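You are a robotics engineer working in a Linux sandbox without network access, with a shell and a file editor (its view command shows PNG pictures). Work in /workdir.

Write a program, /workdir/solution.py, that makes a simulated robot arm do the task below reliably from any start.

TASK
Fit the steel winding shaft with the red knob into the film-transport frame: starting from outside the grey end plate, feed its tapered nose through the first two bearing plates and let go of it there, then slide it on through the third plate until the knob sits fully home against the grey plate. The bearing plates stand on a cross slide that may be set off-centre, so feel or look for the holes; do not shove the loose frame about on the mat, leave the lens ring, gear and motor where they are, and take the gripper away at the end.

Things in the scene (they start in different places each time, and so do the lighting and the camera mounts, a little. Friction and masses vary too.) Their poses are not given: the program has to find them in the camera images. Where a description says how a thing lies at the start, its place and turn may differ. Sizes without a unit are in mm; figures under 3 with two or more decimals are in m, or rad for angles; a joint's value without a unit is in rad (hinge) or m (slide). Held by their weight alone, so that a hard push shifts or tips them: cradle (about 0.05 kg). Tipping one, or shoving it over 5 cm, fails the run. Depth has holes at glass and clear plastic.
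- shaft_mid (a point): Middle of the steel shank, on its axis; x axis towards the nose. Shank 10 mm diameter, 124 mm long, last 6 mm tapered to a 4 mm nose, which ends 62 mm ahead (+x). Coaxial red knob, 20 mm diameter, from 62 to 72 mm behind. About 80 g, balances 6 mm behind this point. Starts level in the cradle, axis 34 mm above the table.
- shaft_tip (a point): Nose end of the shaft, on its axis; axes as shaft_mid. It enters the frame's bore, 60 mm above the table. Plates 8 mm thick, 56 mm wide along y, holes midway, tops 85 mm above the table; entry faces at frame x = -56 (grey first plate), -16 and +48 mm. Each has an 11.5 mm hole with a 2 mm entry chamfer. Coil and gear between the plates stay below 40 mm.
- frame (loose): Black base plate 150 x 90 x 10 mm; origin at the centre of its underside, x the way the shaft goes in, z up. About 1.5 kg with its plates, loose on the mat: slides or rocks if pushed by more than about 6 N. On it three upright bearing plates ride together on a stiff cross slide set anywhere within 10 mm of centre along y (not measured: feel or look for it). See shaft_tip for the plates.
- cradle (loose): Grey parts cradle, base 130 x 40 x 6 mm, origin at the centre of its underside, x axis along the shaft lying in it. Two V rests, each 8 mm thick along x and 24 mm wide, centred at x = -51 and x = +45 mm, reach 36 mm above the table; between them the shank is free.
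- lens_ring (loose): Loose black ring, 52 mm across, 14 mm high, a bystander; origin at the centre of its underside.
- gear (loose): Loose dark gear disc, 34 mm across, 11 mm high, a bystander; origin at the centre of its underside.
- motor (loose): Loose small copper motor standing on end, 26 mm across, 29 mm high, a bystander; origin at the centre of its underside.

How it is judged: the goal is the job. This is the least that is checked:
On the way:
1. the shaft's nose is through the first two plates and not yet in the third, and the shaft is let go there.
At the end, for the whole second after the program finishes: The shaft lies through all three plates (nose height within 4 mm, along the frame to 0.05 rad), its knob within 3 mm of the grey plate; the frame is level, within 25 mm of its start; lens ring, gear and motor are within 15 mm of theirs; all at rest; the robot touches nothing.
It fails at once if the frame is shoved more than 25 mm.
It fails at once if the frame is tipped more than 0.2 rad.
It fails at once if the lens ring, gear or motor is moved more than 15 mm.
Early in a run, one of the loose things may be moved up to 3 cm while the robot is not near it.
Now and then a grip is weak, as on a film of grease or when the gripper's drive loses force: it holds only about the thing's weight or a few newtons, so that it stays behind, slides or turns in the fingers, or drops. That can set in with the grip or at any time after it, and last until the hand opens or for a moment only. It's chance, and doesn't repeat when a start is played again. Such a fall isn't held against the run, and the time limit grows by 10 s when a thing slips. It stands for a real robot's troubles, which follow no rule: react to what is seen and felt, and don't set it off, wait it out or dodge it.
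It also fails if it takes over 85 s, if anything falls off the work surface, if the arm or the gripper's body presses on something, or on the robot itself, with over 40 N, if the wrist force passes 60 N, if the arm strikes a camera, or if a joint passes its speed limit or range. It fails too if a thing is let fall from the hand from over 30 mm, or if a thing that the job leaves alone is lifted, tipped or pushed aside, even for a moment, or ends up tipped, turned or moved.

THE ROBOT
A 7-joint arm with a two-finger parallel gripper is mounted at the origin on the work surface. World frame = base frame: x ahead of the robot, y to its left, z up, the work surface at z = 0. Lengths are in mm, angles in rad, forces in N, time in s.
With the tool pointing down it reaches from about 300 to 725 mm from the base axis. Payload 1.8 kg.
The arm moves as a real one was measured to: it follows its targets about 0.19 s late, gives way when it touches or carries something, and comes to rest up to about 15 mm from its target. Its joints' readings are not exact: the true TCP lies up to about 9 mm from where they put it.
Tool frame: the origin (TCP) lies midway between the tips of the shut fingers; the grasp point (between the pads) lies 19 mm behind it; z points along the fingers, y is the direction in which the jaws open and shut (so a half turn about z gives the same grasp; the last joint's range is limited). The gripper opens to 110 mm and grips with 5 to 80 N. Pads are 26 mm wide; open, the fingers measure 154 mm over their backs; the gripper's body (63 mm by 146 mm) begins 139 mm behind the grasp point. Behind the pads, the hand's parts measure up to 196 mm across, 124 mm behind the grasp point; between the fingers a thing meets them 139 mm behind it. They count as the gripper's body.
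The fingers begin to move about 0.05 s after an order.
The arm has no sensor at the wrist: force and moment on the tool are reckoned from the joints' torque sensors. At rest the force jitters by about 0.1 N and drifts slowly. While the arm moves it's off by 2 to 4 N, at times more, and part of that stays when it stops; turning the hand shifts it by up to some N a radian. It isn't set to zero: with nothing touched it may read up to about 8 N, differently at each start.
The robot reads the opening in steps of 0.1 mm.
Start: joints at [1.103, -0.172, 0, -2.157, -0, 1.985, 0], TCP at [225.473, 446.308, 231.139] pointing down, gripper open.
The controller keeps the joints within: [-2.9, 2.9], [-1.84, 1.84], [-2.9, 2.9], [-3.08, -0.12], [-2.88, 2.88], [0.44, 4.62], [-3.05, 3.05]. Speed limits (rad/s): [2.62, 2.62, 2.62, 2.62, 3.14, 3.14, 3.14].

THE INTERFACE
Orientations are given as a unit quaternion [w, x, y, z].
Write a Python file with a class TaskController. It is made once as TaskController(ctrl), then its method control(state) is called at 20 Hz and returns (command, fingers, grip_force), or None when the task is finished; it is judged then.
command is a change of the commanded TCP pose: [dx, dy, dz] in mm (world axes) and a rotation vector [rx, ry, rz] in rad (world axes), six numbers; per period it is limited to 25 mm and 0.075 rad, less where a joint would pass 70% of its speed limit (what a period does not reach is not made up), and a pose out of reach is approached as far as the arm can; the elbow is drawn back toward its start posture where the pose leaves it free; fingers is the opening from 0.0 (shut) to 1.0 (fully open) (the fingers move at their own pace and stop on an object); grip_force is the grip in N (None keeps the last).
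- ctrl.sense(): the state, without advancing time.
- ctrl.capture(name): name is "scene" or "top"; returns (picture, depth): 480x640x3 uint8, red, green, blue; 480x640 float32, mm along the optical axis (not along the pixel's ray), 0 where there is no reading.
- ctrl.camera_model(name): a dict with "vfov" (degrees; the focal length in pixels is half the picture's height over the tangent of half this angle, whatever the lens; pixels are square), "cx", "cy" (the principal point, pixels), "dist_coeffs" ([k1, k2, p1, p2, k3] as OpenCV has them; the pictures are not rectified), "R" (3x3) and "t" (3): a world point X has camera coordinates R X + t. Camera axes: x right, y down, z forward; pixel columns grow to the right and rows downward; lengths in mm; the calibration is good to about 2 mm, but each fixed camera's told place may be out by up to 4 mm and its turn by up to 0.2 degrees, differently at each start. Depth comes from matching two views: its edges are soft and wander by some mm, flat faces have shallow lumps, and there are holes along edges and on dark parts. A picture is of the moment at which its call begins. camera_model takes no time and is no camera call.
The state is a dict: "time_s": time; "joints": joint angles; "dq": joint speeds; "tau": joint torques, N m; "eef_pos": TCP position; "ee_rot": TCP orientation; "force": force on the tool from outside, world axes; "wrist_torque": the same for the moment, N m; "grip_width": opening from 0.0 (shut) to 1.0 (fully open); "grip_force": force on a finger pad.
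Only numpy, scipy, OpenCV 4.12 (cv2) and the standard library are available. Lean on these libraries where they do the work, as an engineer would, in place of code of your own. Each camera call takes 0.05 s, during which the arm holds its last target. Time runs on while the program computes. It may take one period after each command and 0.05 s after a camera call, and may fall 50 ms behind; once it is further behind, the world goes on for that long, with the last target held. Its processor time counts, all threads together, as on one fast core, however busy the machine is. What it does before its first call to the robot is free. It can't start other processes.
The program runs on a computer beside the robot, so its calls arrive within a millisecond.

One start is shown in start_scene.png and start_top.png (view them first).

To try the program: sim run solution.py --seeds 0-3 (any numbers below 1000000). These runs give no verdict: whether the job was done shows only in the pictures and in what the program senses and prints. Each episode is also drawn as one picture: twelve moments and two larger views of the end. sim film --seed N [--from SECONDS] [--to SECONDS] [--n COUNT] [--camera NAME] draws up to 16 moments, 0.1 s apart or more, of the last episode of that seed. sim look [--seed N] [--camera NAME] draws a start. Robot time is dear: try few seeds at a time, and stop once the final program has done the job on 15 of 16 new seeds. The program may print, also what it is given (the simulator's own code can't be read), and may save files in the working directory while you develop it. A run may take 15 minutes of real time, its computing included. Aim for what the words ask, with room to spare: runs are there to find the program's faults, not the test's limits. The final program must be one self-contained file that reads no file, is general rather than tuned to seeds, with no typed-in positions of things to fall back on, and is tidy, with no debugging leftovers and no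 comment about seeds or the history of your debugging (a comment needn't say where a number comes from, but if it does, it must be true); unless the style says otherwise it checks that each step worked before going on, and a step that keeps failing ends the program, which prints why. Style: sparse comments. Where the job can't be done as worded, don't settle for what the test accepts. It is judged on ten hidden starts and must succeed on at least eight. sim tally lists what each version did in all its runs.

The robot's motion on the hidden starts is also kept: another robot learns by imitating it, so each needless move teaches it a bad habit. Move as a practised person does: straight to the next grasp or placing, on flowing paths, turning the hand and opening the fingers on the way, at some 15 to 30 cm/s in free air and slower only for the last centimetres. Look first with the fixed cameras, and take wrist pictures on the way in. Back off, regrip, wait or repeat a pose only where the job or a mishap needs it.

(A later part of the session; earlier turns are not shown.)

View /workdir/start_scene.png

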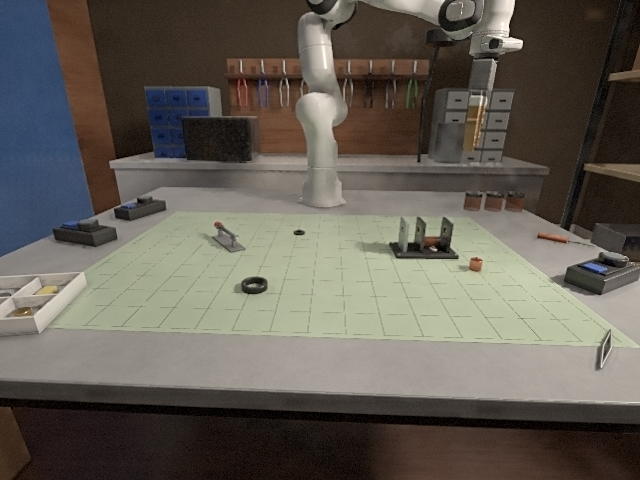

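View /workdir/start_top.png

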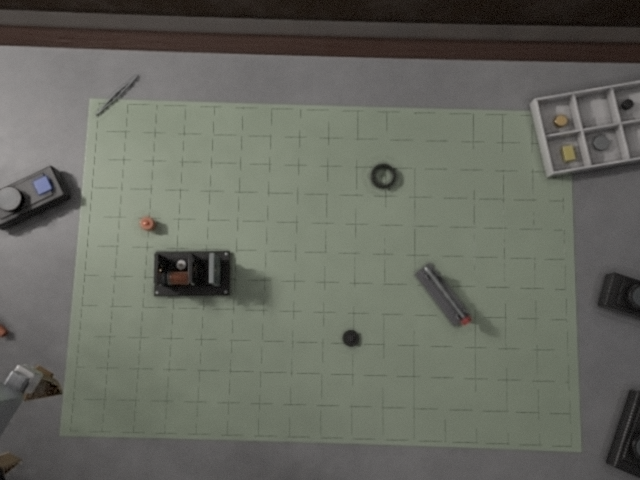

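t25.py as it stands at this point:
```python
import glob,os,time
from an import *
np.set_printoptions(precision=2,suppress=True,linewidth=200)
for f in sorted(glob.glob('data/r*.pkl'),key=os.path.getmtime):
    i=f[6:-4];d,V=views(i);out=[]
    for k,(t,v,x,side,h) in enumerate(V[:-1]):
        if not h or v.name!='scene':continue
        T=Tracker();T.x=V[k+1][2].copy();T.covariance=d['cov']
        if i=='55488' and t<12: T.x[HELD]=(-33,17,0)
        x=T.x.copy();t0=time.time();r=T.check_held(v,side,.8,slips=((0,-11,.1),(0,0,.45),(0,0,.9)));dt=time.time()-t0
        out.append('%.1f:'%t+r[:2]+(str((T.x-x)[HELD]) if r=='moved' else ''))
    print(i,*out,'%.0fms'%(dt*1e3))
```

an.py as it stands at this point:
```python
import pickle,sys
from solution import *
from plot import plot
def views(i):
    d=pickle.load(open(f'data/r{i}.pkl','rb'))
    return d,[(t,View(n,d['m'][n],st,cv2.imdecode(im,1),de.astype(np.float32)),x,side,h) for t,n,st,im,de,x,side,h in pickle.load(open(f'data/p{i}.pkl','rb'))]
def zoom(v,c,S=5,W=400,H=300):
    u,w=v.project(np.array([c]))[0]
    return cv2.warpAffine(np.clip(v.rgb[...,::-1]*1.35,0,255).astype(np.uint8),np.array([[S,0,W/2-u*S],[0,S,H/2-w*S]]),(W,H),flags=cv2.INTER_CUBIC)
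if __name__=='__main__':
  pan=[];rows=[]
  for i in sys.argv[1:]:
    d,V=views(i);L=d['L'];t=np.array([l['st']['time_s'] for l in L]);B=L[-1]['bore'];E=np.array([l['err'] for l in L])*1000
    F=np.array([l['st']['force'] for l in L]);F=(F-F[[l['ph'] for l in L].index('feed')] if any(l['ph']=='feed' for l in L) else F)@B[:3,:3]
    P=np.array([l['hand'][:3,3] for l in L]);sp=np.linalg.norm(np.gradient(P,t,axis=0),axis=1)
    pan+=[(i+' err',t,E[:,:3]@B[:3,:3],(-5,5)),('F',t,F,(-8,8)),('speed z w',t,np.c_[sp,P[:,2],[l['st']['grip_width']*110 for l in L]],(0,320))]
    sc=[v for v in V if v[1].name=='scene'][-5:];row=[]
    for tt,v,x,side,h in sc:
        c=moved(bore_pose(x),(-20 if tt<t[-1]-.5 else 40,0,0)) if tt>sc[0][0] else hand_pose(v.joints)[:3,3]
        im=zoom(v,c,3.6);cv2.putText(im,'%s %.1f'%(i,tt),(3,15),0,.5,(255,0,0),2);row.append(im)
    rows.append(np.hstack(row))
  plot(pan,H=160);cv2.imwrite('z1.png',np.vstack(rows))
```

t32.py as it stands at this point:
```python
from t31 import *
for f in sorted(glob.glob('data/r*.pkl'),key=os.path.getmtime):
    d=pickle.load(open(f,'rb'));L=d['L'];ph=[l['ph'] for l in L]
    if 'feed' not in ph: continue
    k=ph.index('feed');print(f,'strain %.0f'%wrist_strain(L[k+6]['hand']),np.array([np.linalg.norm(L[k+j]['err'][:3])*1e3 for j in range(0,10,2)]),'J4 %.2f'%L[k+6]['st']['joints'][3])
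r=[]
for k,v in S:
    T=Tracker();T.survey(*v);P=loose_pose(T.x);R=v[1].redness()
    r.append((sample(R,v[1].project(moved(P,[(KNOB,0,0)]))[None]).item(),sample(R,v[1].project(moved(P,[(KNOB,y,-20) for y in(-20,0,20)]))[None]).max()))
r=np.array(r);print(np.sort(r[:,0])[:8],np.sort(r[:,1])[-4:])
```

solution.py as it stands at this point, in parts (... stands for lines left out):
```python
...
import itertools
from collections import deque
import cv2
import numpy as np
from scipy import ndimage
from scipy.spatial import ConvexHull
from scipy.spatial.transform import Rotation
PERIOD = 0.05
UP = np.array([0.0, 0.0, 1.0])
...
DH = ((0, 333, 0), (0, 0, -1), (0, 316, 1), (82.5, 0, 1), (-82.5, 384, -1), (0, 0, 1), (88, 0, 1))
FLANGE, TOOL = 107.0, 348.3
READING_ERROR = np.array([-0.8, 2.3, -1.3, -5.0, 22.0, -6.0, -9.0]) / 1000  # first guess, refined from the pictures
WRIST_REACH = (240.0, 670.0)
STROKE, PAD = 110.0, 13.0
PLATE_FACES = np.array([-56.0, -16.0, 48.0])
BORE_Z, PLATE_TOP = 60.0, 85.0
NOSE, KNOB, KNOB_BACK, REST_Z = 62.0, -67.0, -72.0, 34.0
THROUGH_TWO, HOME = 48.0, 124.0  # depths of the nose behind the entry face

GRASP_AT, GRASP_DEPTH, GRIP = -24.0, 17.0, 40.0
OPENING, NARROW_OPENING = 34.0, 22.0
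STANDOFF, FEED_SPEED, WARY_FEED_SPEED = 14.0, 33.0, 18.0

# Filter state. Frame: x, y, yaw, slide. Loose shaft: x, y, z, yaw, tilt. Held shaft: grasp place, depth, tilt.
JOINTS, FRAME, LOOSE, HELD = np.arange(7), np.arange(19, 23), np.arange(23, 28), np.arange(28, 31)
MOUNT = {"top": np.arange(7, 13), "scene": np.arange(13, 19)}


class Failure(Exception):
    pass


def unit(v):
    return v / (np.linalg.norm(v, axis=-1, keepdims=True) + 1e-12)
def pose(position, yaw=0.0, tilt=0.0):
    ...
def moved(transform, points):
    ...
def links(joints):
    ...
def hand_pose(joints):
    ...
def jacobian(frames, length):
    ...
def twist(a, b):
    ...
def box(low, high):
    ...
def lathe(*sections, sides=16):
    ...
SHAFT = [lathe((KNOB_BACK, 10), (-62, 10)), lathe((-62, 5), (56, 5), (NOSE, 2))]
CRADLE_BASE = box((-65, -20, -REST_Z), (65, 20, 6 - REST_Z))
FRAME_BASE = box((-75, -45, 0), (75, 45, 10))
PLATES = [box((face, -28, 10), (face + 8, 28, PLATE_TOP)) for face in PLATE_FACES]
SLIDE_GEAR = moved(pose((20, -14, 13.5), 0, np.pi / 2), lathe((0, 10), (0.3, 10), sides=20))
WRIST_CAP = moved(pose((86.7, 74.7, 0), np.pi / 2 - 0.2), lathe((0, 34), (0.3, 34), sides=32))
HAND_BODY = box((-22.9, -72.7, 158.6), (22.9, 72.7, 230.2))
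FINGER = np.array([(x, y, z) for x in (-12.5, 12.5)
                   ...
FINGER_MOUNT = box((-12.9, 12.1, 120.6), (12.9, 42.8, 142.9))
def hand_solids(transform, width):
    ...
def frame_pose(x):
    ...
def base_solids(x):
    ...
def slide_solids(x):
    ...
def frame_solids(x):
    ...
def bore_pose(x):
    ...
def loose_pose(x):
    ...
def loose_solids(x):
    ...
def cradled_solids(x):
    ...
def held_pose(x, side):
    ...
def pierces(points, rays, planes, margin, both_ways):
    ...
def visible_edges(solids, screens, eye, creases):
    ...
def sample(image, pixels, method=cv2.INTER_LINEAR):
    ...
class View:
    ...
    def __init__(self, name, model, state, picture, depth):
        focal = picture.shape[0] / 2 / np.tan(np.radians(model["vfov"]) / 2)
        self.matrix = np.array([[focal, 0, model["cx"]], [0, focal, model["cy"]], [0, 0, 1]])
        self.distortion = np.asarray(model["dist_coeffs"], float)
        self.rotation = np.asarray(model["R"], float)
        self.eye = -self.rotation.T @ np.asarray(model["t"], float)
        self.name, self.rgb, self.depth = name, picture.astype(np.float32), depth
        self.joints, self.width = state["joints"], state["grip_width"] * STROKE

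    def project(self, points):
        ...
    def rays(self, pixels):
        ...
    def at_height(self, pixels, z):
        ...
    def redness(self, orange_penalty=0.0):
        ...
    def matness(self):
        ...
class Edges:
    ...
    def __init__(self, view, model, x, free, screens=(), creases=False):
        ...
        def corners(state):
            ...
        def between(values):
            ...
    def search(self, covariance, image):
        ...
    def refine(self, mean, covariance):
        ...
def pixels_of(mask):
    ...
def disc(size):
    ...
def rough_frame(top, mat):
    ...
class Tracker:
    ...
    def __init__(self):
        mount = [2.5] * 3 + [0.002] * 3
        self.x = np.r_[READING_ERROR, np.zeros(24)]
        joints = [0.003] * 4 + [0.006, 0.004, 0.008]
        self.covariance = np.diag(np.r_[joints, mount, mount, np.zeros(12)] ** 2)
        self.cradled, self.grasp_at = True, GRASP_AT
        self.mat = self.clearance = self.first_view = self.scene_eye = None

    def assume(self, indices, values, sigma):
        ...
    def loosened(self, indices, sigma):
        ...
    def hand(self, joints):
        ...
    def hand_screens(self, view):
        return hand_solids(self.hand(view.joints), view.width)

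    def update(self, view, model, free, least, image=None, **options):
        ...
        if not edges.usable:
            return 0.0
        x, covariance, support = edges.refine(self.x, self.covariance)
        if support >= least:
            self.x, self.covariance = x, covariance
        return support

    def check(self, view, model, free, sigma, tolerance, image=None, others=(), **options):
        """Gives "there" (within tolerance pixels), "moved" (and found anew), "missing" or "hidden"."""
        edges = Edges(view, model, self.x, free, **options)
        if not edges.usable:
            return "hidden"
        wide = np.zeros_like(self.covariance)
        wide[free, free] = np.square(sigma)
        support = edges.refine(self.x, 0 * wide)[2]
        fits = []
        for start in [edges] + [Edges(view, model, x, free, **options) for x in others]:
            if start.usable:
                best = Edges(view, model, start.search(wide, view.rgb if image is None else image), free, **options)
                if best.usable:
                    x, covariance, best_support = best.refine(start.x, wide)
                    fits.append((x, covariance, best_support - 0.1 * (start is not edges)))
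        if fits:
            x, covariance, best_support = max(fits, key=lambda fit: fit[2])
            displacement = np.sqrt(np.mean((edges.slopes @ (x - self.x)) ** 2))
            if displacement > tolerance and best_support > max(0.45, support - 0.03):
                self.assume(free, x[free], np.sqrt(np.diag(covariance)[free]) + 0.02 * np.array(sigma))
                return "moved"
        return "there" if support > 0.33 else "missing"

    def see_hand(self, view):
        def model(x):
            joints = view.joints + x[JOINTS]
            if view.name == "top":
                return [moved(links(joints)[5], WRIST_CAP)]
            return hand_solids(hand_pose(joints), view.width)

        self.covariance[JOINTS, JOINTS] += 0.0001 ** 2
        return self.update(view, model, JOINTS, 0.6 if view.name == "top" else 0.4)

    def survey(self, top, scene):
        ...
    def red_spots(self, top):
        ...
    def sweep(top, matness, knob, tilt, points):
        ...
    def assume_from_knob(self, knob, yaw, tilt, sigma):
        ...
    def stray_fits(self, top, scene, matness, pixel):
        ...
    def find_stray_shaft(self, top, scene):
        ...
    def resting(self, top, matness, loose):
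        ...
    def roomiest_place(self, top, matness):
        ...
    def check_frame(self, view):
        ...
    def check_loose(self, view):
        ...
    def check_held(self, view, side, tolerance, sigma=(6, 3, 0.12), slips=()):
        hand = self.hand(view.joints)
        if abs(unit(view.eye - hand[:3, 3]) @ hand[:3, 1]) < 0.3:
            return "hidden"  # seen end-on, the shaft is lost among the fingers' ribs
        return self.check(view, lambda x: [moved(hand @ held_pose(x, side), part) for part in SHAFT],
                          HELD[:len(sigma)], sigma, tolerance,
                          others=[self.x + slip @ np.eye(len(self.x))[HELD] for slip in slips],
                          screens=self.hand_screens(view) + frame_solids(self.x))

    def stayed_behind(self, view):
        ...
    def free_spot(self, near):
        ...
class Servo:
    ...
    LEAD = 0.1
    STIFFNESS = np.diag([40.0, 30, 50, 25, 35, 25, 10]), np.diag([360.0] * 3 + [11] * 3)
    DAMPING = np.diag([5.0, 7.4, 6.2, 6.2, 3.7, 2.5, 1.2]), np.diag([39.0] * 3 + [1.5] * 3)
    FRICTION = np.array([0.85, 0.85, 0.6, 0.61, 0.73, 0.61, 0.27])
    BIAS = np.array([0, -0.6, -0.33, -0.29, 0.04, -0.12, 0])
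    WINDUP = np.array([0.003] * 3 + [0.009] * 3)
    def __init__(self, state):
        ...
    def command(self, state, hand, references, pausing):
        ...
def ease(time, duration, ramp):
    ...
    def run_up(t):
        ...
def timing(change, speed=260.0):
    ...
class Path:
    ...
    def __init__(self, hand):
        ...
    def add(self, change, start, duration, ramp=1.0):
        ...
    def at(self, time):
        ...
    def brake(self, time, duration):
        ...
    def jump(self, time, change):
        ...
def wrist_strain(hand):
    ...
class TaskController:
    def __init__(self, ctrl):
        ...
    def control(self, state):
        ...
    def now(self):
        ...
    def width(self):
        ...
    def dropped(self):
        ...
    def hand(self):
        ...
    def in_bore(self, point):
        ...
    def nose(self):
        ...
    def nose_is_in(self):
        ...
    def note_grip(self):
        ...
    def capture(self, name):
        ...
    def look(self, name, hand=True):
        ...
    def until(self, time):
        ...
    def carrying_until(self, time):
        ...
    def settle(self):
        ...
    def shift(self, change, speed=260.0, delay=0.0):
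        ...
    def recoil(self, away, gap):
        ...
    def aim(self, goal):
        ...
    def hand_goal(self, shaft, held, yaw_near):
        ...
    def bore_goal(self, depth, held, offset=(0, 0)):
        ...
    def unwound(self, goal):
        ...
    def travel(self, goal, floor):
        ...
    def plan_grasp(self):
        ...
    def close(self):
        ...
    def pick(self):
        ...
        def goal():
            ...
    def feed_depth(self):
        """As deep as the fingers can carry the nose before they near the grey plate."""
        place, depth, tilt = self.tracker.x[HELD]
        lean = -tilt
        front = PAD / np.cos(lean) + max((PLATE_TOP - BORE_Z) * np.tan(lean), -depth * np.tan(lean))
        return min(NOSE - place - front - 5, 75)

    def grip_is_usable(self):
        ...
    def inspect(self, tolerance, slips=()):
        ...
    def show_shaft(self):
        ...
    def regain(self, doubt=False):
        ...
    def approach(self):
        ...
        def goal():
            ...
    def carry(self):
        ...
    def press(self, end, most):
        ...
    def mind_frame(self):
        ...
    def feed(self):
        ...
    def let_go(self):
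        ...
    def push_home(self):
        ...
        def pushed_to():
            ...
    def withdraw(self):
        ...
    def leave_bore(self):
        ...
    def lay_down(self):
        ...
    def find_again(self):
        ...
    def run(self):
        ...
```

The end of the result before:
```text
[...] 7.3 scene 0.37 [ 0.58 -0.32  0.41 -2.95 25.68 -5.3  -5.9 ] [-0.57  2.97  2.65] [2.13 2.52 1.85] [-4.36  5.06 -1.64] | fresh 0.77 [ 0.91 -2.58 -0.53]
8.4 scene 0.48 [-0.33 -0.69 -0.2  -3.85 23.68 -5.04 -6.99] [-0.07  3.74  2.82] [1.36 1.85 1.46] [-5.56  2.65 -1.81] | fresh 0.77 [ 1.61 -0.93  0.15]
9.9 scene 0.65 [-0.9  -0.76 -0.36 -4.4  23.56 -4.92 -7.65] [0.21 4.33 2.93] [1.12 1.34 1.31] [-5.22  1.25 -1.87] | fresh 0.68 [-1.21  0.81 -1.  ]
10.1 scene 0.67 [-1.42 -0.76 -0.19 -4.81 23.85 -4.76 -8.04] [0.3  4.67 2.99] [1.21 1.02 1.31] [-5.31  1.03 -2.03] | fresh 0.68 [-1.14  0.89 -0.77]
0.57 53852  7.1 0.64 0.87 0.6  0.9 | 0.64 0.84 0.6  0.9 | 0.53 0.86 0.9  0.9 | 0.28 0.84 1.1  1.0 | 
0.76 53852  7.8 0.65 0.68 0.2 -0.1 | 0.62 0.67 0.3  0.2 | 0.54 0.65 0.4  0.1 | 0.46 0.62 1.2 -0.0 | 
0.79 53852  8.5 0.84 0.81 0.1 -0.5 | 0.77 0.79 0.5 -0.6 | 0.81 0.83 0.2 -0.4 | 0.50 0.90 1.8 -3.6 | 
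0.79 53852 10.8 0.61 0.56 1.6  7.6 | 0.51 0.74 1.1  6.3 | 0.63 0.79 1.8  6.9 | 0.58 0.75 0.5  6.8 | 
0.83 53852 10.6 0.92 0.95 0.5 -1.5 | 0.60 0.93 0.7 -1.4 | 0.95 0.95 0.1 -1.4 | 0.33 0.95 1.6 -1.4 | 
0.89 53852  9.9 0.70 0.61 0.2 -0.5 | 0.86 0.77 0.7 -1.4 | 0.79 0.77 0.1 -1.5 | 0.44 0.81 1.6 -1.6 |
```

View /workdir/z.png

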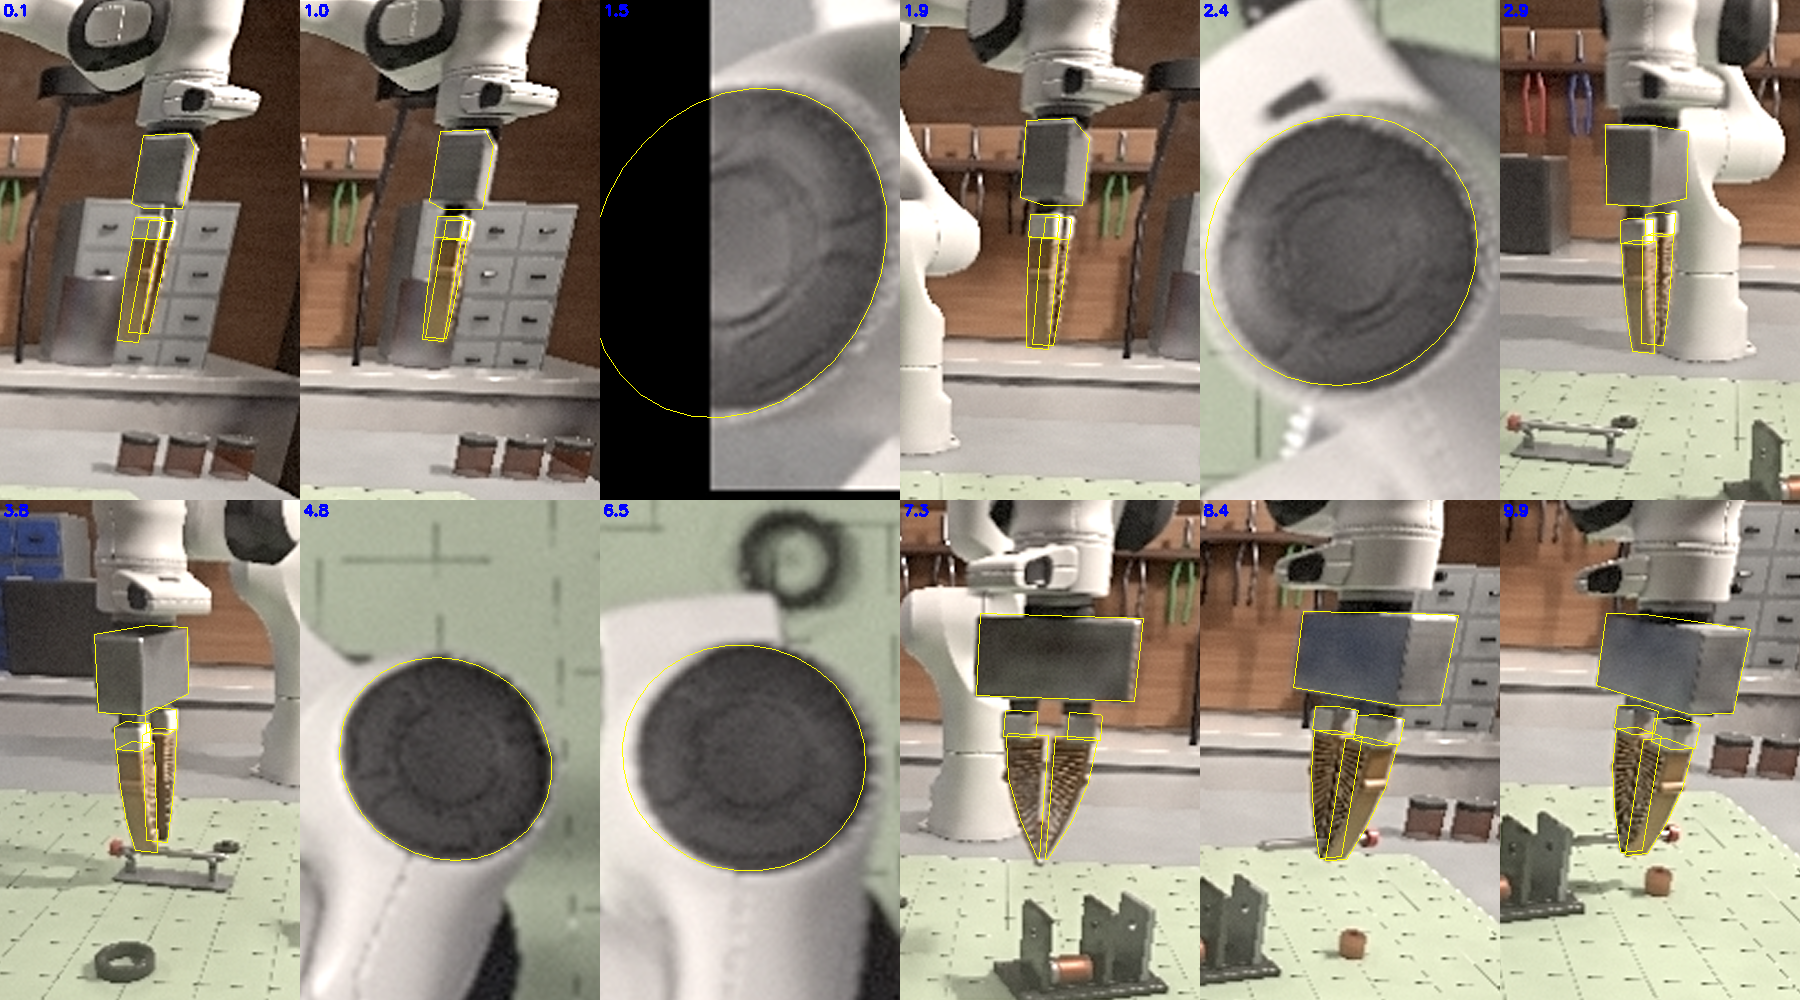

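```bash
cd /workdir && export OMP_NUM_THREADS=1; cp solution.py sol_v27.py; python3 - <<'E'
s=open('solution.py').read()
def rep(a,b,n=1):
    global s
    assert s.count(a)==n,(s.count(a),a)
    s=s.replace(a,b)
rep('''MOUNT = {"top": np.arange(7, 13), "scene": np.arange(13, 19)}
''','''MOUNT = {"top": np.arange(7, 13), "scene": np.arange(13, 19)}
TRAIL = {"top": 31, "scene": 32}  # seconds by which a moving hand seems to lag in the picture
''')
rep('''        self.joints, self.width = state["joints"], state["grip_width"] * STROKE
''','''        self.joints, self.speeds, self.width = state["joints"], state["dq"], state["grip_width"] * STROKE

    def joints_seen(self, x):
        return self.joints + x[JOINTS] - x[TRAIL[self.name]] * self.speeds
''')
rep("np.r_[READING_ERROR, np.zeros(24)]","np.r_[READING_ERROR, np.zeros(26)]")
rep("np.r_[joints, mount, mount, np.zeros(12)]","np.r_[joints, mount, mount, np.zeros(12), 0.008, 0.008]")
rep("hand_solids(self.hand(view.joints), view.width)","hand_solids(hand_pose(view.joints_seen(self.x)), view.width)")
rep("joints = view.joints + x[JOINTS]","joints = view.joints_seen(x)")
rep("self.update(view, model, JOINTS, 0.6","self.update(view, model, np.r_[JOINTS, TRAIL[view.name]], 0.6")
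rep("        hand = self.hand(view.joints)\n","        hand = hand_pose(view.joints_seen(self.x))\n")
open('solution.py','w').write(s)
s=open('an.py').read()
rep("    return d,[(t,View(n,d['m'][n],st,cv2.imdecode(im,1),de.astype(np.float32)),x,side,h)","""    tt=np.array([l['st']['time_s'] for l in d['L']]);DQ=np.array([l['st']['dq'] for l in d['L']])
    return d,[(t,View(n,d['m'][n],dict(st,dq=np.array([np.interp(t-.05,tt,q) for q in DQ.T])*(t>.15)),cv2.imdecode(im,1),de.astype(np.float32)),np.r_[x,0,0][:33],side,h)""")
open('an.py','w').write(s)
E
cat > t37.py <<'E'
from an import *
import glob,os
np.set_printoptions(precision=1,suppress=True,linewidth=200);A=[]
for f in sorted(glob.glob('data/r*.pkl'),key=os.path.getmtime):
    d,V=views(f[6:-4]);tf=[e[0] for e in d['ev'] if e[1]=='feed']
    if not tf: continue
    R=[]
    for sg in (0,.008):
        T=Tracker();T.covariance[31,31]=T.covariance[32,32]=sg**2;T.survey(V[0][1],V[1][1]);sup=[]
        for t,v,*_ in V[1:]:
            if t>min(tf[0],10): break
            if any(abs(e[0]-t)<.02 and e[1]=='see_hand' for e in d['ev']): sup.append(T.see_hand(v))
        l=[l for l in d['L'] if l['ph']=='feed'][0];R.append((np.mean(sup),min(sup),moved(np.linalg.inv(bore_pose(T.x)),T.hand(l['st']['joints'])[:3,3]),T.x[31:]*1e3))
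    print(f[6:-4],'%.2f %.2f -> %.2f %.2f'%(*R[0][:2],*R[1][:2]),'lag',R[1][3],'hand change in bore',R[1][2]-R[0][2]);A.append(R[1][3])
print(np.mean(A,0),np.std(A,0),np.corrcoef(np.array(A).T)[0,1])
E
python3 t37.py
```

```text
52497 0.72 0.57 -> 0.72 0.57 lag [0.9 0.5] hand change in bore [-0.1  0.2  0. ]
54271 0.77 0.62 -> 0.77 0.62 lag [ 0.3 -0.8] hand change in bore [ 0.  0. -0.]
54080 0.77 0.65 -> 0.77 0.65 lag [-1.1 -1. ] hand change in bore [ 0.1  0.1 -0. ]
53853 0.79 0.67 -> 0.79 0.68 lag [0.9 0.6] hand change in bore [ 0.   0.  -0.1]
51903 0.77 0.68 -> 0.77 0.68 lag [-1.8  1. ] hand change in bore [ 0.1  0.  -0.2]
51969 0.71 0.58 -> 0.70 0.58 lag [-3.3 -4.2] hand change in bore [-0.2  0.5  0.7]
53839 0.74 0.54 -> 0.74 0.54 lag [-0.3 -0.2] hand change in bore [0.1 0.1 0.1]
52256 0.72 0.56 -> 0.73 0.56 lag [-2.3  0. ] hand change in bore [-0.1 -0.1 -0. ]
53436 0.64 0.44 -> 0.67 0.46 lag [8.2 9. ] hand change in bore [-0.6 -0.1 -0.7]
52032 0.75 0.66 -> 0.74 0.65 lag [0.4 0.4] hand change in bore [-0.  -0.1 -0. ]
53723 0.62 0.37 -> 0.64 0.40 lag [11.6 10. ] hand change in bore [ 2.2  3.4 -1.6]
53066 0.75 0.62 -> 0.76 0.65 lag [-0.1  0.2] hand change in bore [-0.  -0.1 -0. ]
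54490 0.59 0.00 -> 0.60 0.00 lag [-0.4 -0.1] hand change in bore [0.5 0.2 0. ]
51683 0.78 0.70 -> 0.78 0.71 lag [-0.4 -0.2] hand change in bore [-0.1 -0.2  0. ]
53828 0.69 0.55 -> 0.70 0.60 lag [3.4 4.2] hand change in bore [-0.2 -0.  -0.3]
52664 0.74 0.62 -> 0.74 0.63 lag [0.7 0.2] hand change in bore [-0.  0.  0.]
53696 0.75 0.61 -> 0.75 0.61 lag [-5.2 -1.6] hand change in bore [-0.2  0.5 -0. ]
55488 0.77 0.62 -> 0.77 0.63 lag [ 0.5 -0.6] hand change in bore [0.1 0.1 0. ]
53572 0.60 0.26 -> 0.65 0.31 lag [8.1 9.2] hand change in bore [-0.3 -0.6 -0.4]
53371 0.74 0.62 -> 0.74 0.62 lag [-2.   0.8] hand change in bore [ 0.   0.1 -0. ]
54780 0.79 0.67 -> 0.78 0.67 lag [0.  0.4] hand change in bore [-0.  0.  0.]
51681 0.79 0.71 -> 0.79 0.70 lag [-1.1  0.1] hand change in bore [-0.1 -0.1 -0.3]
53852 0.77 0.68 -> 0.77 0.68 lag [0.7 0.8] hand change in bore [-0.   0.1  0. ]
52142 0.54 0.25 -> 0.63 0.33 lag [10.6 11.2] hand change in bore [ 4.4 -1.1 -0.5]
[1.2 1.7] [4.2 3.9] 0.9516753244149835
```

```bash
cd /workdir && export OMP_NUM_THREADS=1; python3 - <<'E'
s=open('solution.py').read()
def rep(a,b,n=1):
    global s
    assert s.count(a)==n,(s.count(a),a)
    s=s.replace(a,b)
rep('TRAIL = {"top": 31, "scene": 32}  # seconds by which a moving hand seems to lag in the picture','TRAIL = 31  # seconds by which a moving hand seems to lag in the pictures')
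rep("x[TRAIL[self.name]]","x[TRAIL]");rep("TRAIL[view.name]","TRAIL")
rep("np.r_[READING_ERROR, np.zeros(26)]","np.r_[READING_ERROR, np.zeros(24), 0.003]")
rep("np.zeros(12), 0.008, 0.008]","np.zeros(12), 0.008]")
open('solution.py','w').write(s)
E
sed -i 's/np.r_\[x,0,0\]\[:33\]/np.r_[x,0][:32]/' an.py
cat > t37.py <<'E'
from an import *
import glob,os
np.set_printoptions(precision=1,suppress=True,linewidth=200);A=[]
for f in sorted(glob.glob('data/r*.pkl'),key=os.path.getmtime):
    d,V=views(f[6:-4]);tf=[e[0] for e in d['ev'] if e[1]=='feed']
    if not tf: continue
    L=d['L'];tt=np.array([l['st']['time_s'] for l in L]);home=[L[np.searchsorted(tt,e[2]-.01)] for e in d['ev'] if e[1]=='press' and e[3]];home=[l for l in home if l['st']['grip_width']*110<2][0]
    out=[];row=[]
    for m,sg in ((0,0),(.003,.008),(.003,.014)):
        T=Tracker();T.x[31]=m;T.covariance[31,31]=sg**2;T.survey(V[0][1],V[1][1]);sup=[]
        for t,v,*_ in V[1:]:
            if t>min(tf[0],10): break
            if any(abs(e[0]-t)<.02 and e[1]=='see_hand' for e in d['ev']): sup.append(T.see_hand(v))
        lean=max(np.arcsin(home['held'][2,0]),0);p=moved(np.linalg.inv(bore_pose(T.x)),moved(T.hand(home['st']['joints']),14*UP))
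        e=p[0]-(KNOB_BACK - PAD / np.cos(lean) - 10 * np.tan(lean))+NOSE-HOME
        out.append('%.2f %.2f lag %4.1f home %4.1f'%(np.mean(sup),min(sup),T.x[31]*1e3,e))
    print(f[6:-4],' | '.join(out))
E
python3 t37.py
```

```text
52497 0.72 0.57 lag  0.0 home  0.3 | 0.73 0.58 lag  0.7 home  0.3 | 0.73 0.59 lag  0.7 home  0.3
54271 0.77 0.62 lag  0.0 home  0.4 | 0.77 0.61 lag -0.4 home  0.5 | 0.77 0.61 lag -0.4 home  0.5
54080 0.77 0.65 lag  0.0 home  0.1 | 0.77 0.65 lag -1.2 home  0.2 | 0.77 0.65 lag -1.2 home  0.1
53853 0.79 0.68 lag  0.0 home  0.8 | 0.78 0.68 lag  0.7 home  0.8 | 0.78 0.67 lag  0.7 home  0.8
51903 0.77 0.68 lag  0.0 home -0.2 | 0.77 0.69 lag -0.3 home -0.2 | 0.77 0.69 lag -0.4 home -0.1
51969 0.69 0.59 lag -0.0 home  1.6 | 0.69 0.59 lag -4.1 home  1.6 | 0.69 0.59 lag -4.3 home  1.6
53839 0.75 0.54 lag  0.0 home  1.6 | 0.75 0.54 lag -0.2 home  1.6 | 0.74 0.54 lag -0.3 home  1.6
52256 0.73 0.57 lag  0.0 home  0.5 | 0.73 0.56 lag -0.7 home  0.5 | 0.73 0.57 lag -0.7 home  0.5
53436 0.64 0.45 lag  0.0 home  0.9 | 0.67 0.45 lag  9.2 home  0.5 | 0.67 0.44 lag  9.4 home  0.4
52032 0.75 0.66 lag  0.0 home  0.5 | 0.75 0.66 lag  0.6 home  0.5 | 0.75 0.66 lag  0.6 home  0.5
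53723 0.62 0.36 lag  0.0 home -5.0 | 0.64 0.40 lag  9.5 home -2.5 | 0.66 0.52 lag 11.9 home -2.9
53066 0.75 0.62 lag  0.0 home  3.2 | 0.76 0.66 lag  0.0 home  3.2 | 0.76 0.66 lag -0.0 home  3.2
54490 0.59 0.00 lag  0.0 home -0.5 | 0.58 0.00 lag -1.1 home -0.5 | 0.59 0.00 lag -1.1 home -0.5
51683 0.78 0.70 lag  0.0 home -39.4 | 0.78 0.71 lag -0.3 home -39.4 | 0.78 0.70 lag -0.3 home -39.3
53828 0.70 0.55 lag  0.0 home  1.9 | 0.70 0.59 lag  3.8 home  1.1 | 0.70 0.61 lag  3.9 home  1.2
52664 0.74 0.62 lag -0.0 home  1.0 | 0.74 0.63 lag  0.4 home  1.1 | 0.74 0.62 lag  0.5 home  1.0
53696 0.75 0.61 lag  0.0 home  0.4 | 0.75 0.62 lag -2.3 home  0.4 | 0.74 0.62 lag -2.5 home  0.4
55488 0.77 0.62 lag  0.0 home  1.9 | 0.77 0.63 lag  0.0 home  1.9 | 0.77 0.63 lag  0.0 home  1.9
53572 0.61 0.29 lag  0.0 home  3.0 | 0.66 0.48 lag  9.5 home  2.7 | 0.64 0.29 lag  9.6 home  2.7
53371 0.74 0.62 lag  0.0 home -1.4 | 0.74 0.62 lag  0.6 home -1.4 | 0.74 0.63 lag  0.5 home -1.4
54780 0.79 0.66 lag  0.0 home  0.0 | 0.79 0.67 lag  0.3 home  0.1 | 0.79 0.67 lag  0.3 home  0.1
51681 0.78 0.71 lag  0.0 home  1.8 | 0.78 0.70 lag -0.5 home  1.7 | 0.79 0.71 lag -0.6 home  1.7
53852 0.77 0.68 lag  0.0 home  0.8 | 0.77 0.68 lag  0.7 home  0.7 | 0.77 0.70 lag  0.7 home  0.8
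52142 0.56 0.31 lag  0.0 home -2.0 | 0.65 0.37 lag 11.9 home  2.2 | 0.66 0.42 lag 12.3 home  2.2
```

```bash
cd /workdir && export OMP_NUM_THREADS=1; sed -i 's/for m,sg in ((0,0),(.003,.008),(.003,.014)):/for m,sg,q in ((.003,.008,0),(.003,.008,.003),(.003,.008,.006)):/; s/ for e in d\[.ev.\]): sup.append/ for e in d["ev"]): T.covariance[31,31]+=q*q;sup.append/' t37.py; python3 t37.py
```

```text
52497 0.73 0.58 lag  0.7 home  0.3 | 0.73 0.59 lag  0.2 home  0.2 | 0.73 0.59 lag -0.6 home  0.1
54271 0.77 0.61 lag -0.4 home  0.5 | 0.77 0.62 lag -2.5 home  0.3 | 0.77 0.63 lag -3.8 home  0.3
54080 0.77 0.65 lag -1.2 home  0.2 | 0.77 0.66 lag -2.7 home  0.2 | 0.77 0.66 lag -3.8 home  0.2
53853 0.78 0.68 lag  0.7 home  0.8 | 0.78 0.67 lag  1.5 home  0.7 | 0.79 0.67 lag  3.0 home  0.7
51903 0.77 0.69 lag -0.3 home -0.2 | 0.77 0.69 lag -0.2 home -0.1 | 0.77 0.68 lag  0.1 home -0.1
51969 0.69 0.59 lag -4.1 home  1.6 | 0.70 0.60 lag -7.1 home  1.3 | 0.70 0.57 lag -11.1 home  1.2
53839 0.75 0.54 lag -0.2 home  1.6 | 0.74 0.54 lag  3.0 home  1.1 | 0.74 0.54 lag  3.9 home  1.0
52256 0.73 0.56 lag -0.7 home  0.5 | 0.73 0.57 lag -0.4 home  0.4 | 0.73 0.57 lag -0.5 home  0.3
53436 0.67 0.45 lag  9.2 home  0.5 | 0.67 0.45 lag  8.4 home  0.4 | 0.68 0.47 lag 10.6 home  0.4
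52032 0.75 0.66 lag  0.6 home  0.5 | 0.75 0.67 lag -0.8 home  0.4 | 0.75 0.67 lag -2.1 home  0.3
53723 0.64 0.40 lag  9.5 home -2.5 | 0.66 0.51 lag 24.7 home -2.8 | 0.66 0.52 lag 26.9 home -2.9
53066 0.76 0.66 lag  0.0 home  3.2 | 0.76 0.66 lag  0.2 home  3.1 | 0.76 0.66 lag  1.2 home  3.1
54490 0.58 0.00 lag -1.1 home -0.5 | 0.58 0.00 lag -1.1 home -0.6 | 0.60 0.00 lag  0.7 home -0.7
51683 0.78 0.71 lag -0.3 home -39.4 | 0.78 0.70 lag -0.9 home -39.4 | 0.78 0.70 lag -1.3 home -39.5
53828 0.70 0.59 lag  3.8 home  1.1 | 0.71 0.61 lag  4.6 home  1.5 | 0.71 0.61 lag  6.3 home  1.3
52664 0.74 0.63 lag  0.4 home  1.1 | 0.74 0.64 lag -3.4 home  1.6 | 0.74 0.63 lag -5.7 home  1.3
53696 0.75 0.62 lag -2.3 home  0.4 | 0.75 0.61 lag -2.0 home  0.4 | 0.75 0.61 lag -8.6 home  0.5
55488 0.77 0.63 lag  0.0 home  1.9 | 0.77 0.62 lag -1.5 home  1.8 | 0.77 0.62 lag -2.0 home  1.8
53572 0.66 0.48 lag  9.5 home  2.7 | 0.64 0.30 lag  9.1 home  2.7 | 0.65 0.30 lag  8.8 home  2.7
53371 0.74 0.62 lag  0.6 home -1.4 | 0.74 0.63 lag  0.0 home -1.3 | 0.74 0.63 lag -0.8 home -1.2
54780 0.79 0.67 lag  0.3 home  0.1 | 0.79 0.69 lag  0.2 home  0.1 | 0.79 0.69 lag  0.1 home  0.1
51681 0.78 0.70 lag -0.5 home  1.7 | 0.79 0.71 lag  1.4 home  1.7 | 0.79 0.71 lag  3.4 home  1.5
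53852 0.77 0.68 lag  0.7 home  0.7 | 0.77 0.68 lag  3.1 home  0.9 | 0.77 0.70 lag  5.0 home  1.0
52142 0.65 0.37 lag 11.9 home  2.2 | 0.65 0.32 lag  9.3 home  2.6 | 0.66 0.44 lag  6.5 home  3.1
```

```bash
cd /workdir && export OMP_NUM_THREADS=1; cat > t38.py <<'E'
import glob,os
from an import *
np.set_printoptions(precision=2,suppress=True,linewidth=200);R=[]
for f in sorted(glob.glob('data/r*.pkl'),key=os.path.getmtime):
    i=f[6:-4];d,V=views(i)
    if i in('53066','52664','55488','53723','53371','52942'):continue
    tf=min(e[0] for e in d['ev'] if e[1]=='press');tf=min([tf]+[e[0] for e in d['ev'] if e[1]=='find_again'])
    T=Tracker();T.survey(V[0][1],V[1][1]);H0=None
    for k,(t,v,x,side,h) in enumerate(V[:-1]):
        if k and any(abs(e[0]-t)<.02 and e[1]=='see_hand' for e in d['ev']): T.see_hand(v)
        if h and H0 is None: H0=x[HELD]
        if not h or v.name!='scene' or t>tf or (i=='53828' and t<8):continue
        T.x[HELD]=H0;hand=hand_pose(v.joints_seen(T.x))
        if abs(unit(v.eye - hand[:3, 3]) @ hand[:3, 1]) < 0.3: continue
        model=lambda x:[moved(hand@held_pose(x,side),p) for p in SHAFT];o=dict(screens=T.hand_screens(v)+frame_solids(T.x))
        wide=np.zeros((32,32));wide[HELD,HELD]=np.square((6,3,.12));out=[]
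        for dl in((0,0,0),(0,0,-.12),(0,0,-.2),(0,7,0),(0,0,-.6)):
            x=T.x.copy();x[HELD]+=dl;e=Edges(v,model,x,HELD,**o)
            if not e.usable: out.append((np.nan,)*3);continue
            sup=e.refine(x,0*wide)[2];b=Edges(v,model,e.search(wide,v.rgb),HELD,**o)
            if not b.usable: out.append((sup,0,0));continue
            xb,_,bs=b.refine(x,wide);out.append((sup,bs,np.sqrt(np.mean((e.slopes@(xb-x))**2))))
        R.append(out)
        if out[0][2]>1.1 or out[0][0]<.45: print(i,t,np.array(out[0]))
R=np.array(R);print(len(R))
for m in(-.03,.15,.25):
    al=((R[...,2]>1.6)&(R[...,1]>np.maximum(.45,R[...,0]+m)))|(R[...,0]<=.33);print(m,al.mean(0))
E
python3 t38.py
```

```text
51681 8.3083 [0.49 0.62 1.5 ]
53852 7.8 [0.59 0.65 2.59]
53852 10.8 [0.58 0.57 1.77]
36
-0.03 [0.06 0.94 1.   0.89 0.89]
0.15 [0.   0.94 1.   0.83 0.89]
0.25 [0.   0.94 0.97 0.81 0.89]
```

```bash
cd /workdir && export OMP_NUM_THREADS=1; python3 - <<'E'
s=open('solution.py').read()
def rep(a,b,n=1):
    global s
    assert s.count(a)==n,(s.count(a),a)
    s=s.replace(a,b)
rep("image=None, others=(), **options):","image=None, others=(), gain=-0.03, **options):")
rep("max(0.45, support - 0.03)","max(0.45, support + gain)")
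rep("HELD[:len(sigma)], sigma, tolerance,\n","HELD[:len(sigma)], sigma, tolerance, gain=0.15,\n")
rep("front - 5, 75)","front - 5, 85)")
open('solution.py','w').write(s)
E
awk 'length>120{print FNR": "length}' solution.py; python3 t25.py | grep -E '55488|53371|53066|52664' | cut -c1-200; (cat solution.py; echo FAULT=None; cat devtail.py) > dev.py; sim run dev.py --seeds 503,504 | grep -v -e drawn -e printed; sim tally | tail -2
```

```text
seed 503: ran (19.07 s, 0.17 s of it while the program computed)
  peaks (forces smoothed over 0.04 s; joint_speed as a share of its limit): {'wrist_N': 3.16, 'joint_speed': 0.55}
    (9.67, 'press', 10.47, False) depth 15.9
    (10.47, 'press', 11.92, False) depth 63.2
    (14.02, 'press', 15.27, False) depth 56.9
    (15.27, 'press', 15.97, True) depth 63.7
    Done: the knob was felt to meet the grey plate.
    id 52142 frame [573.6  129.33  -1.23   9.12] held [-23.84  17.48   0.  ] dq [-0.35  0.81 -0.69 -2.77 20.18 -7.53 -6.94]
seed 504: ran (18.18 s, 0.08 s of it while the program computed)
  peaks (forces smoothed over 0.04 s; joint_speed as a share of its limit): {'wrist_N': 3.78, 'joint_speed': 0.39}
    (8.78, 'press', 9.53, False) depth 14.0
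    (9.53, 'press', 11.03, False) depth 62.9
    (13.13, 'press', 14.38, False) depth 56.3
    (14.38, 'press', 15.08, True) depth 63.3
    Done: the knob was felt to meet the grey plate.
    id 53852 frame [434.   181.8    0.73   8.54] held [-23.55  17.3    0.  ] dq [-1.72  2.36 -1.39 -2.29 23.12 -6.97 -4.21]
2 run
version 29, dev.py: 2 runs, on seeds 503-504; peak wrist force 4 N, highest fall 0 mm, largest shift of a thing to be left alone 4 mm
The program as it stands hasn't run.
Traceback (most recent call last):
  File "/workdir/t25.py", line 10, in <module>
    x=T.x.copy();t0=time.time();r=T.check_held(v,side,.8,slips=((0,-11,.1),(0,0,.45),(0,0,.9)));dt=time.time()-t0
                                  ~~~~~~~~~~~~^^^^^^^^^^^^^^^^^^^^^^^^^^^^^^^^^^^^^^^^^^^^^^^^^
  File "/workdir/solution.py", line 558, in check_held
    return self.check(view, lambda x: [moved(hand @ held_pose(x, side), part) for part in SHAFT],
           ~~~~~~~~~~^^^^^^^^^^^^^^^^^^^^^^^^^^^^^^^^^^^^^^^^^^^^^^^^^^^^^^^^^^^^^^^^^^^^^^^^^^^^
  File "/workdir/solution.py", line 398, in check
    support = edges.refine(self.x, 0 * wide)[2]
              ~~~~~~~~~~~~^^^^^^^^^^^^^^^^^^
  File "/workdir/solution.py", line 307, in refine
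    prior[:-3, :-3] = covariance
    ~~~~~^^^^^^^^^^
ValueError: could not broadcast input array from shape (31,31) into shape (32,32)
```

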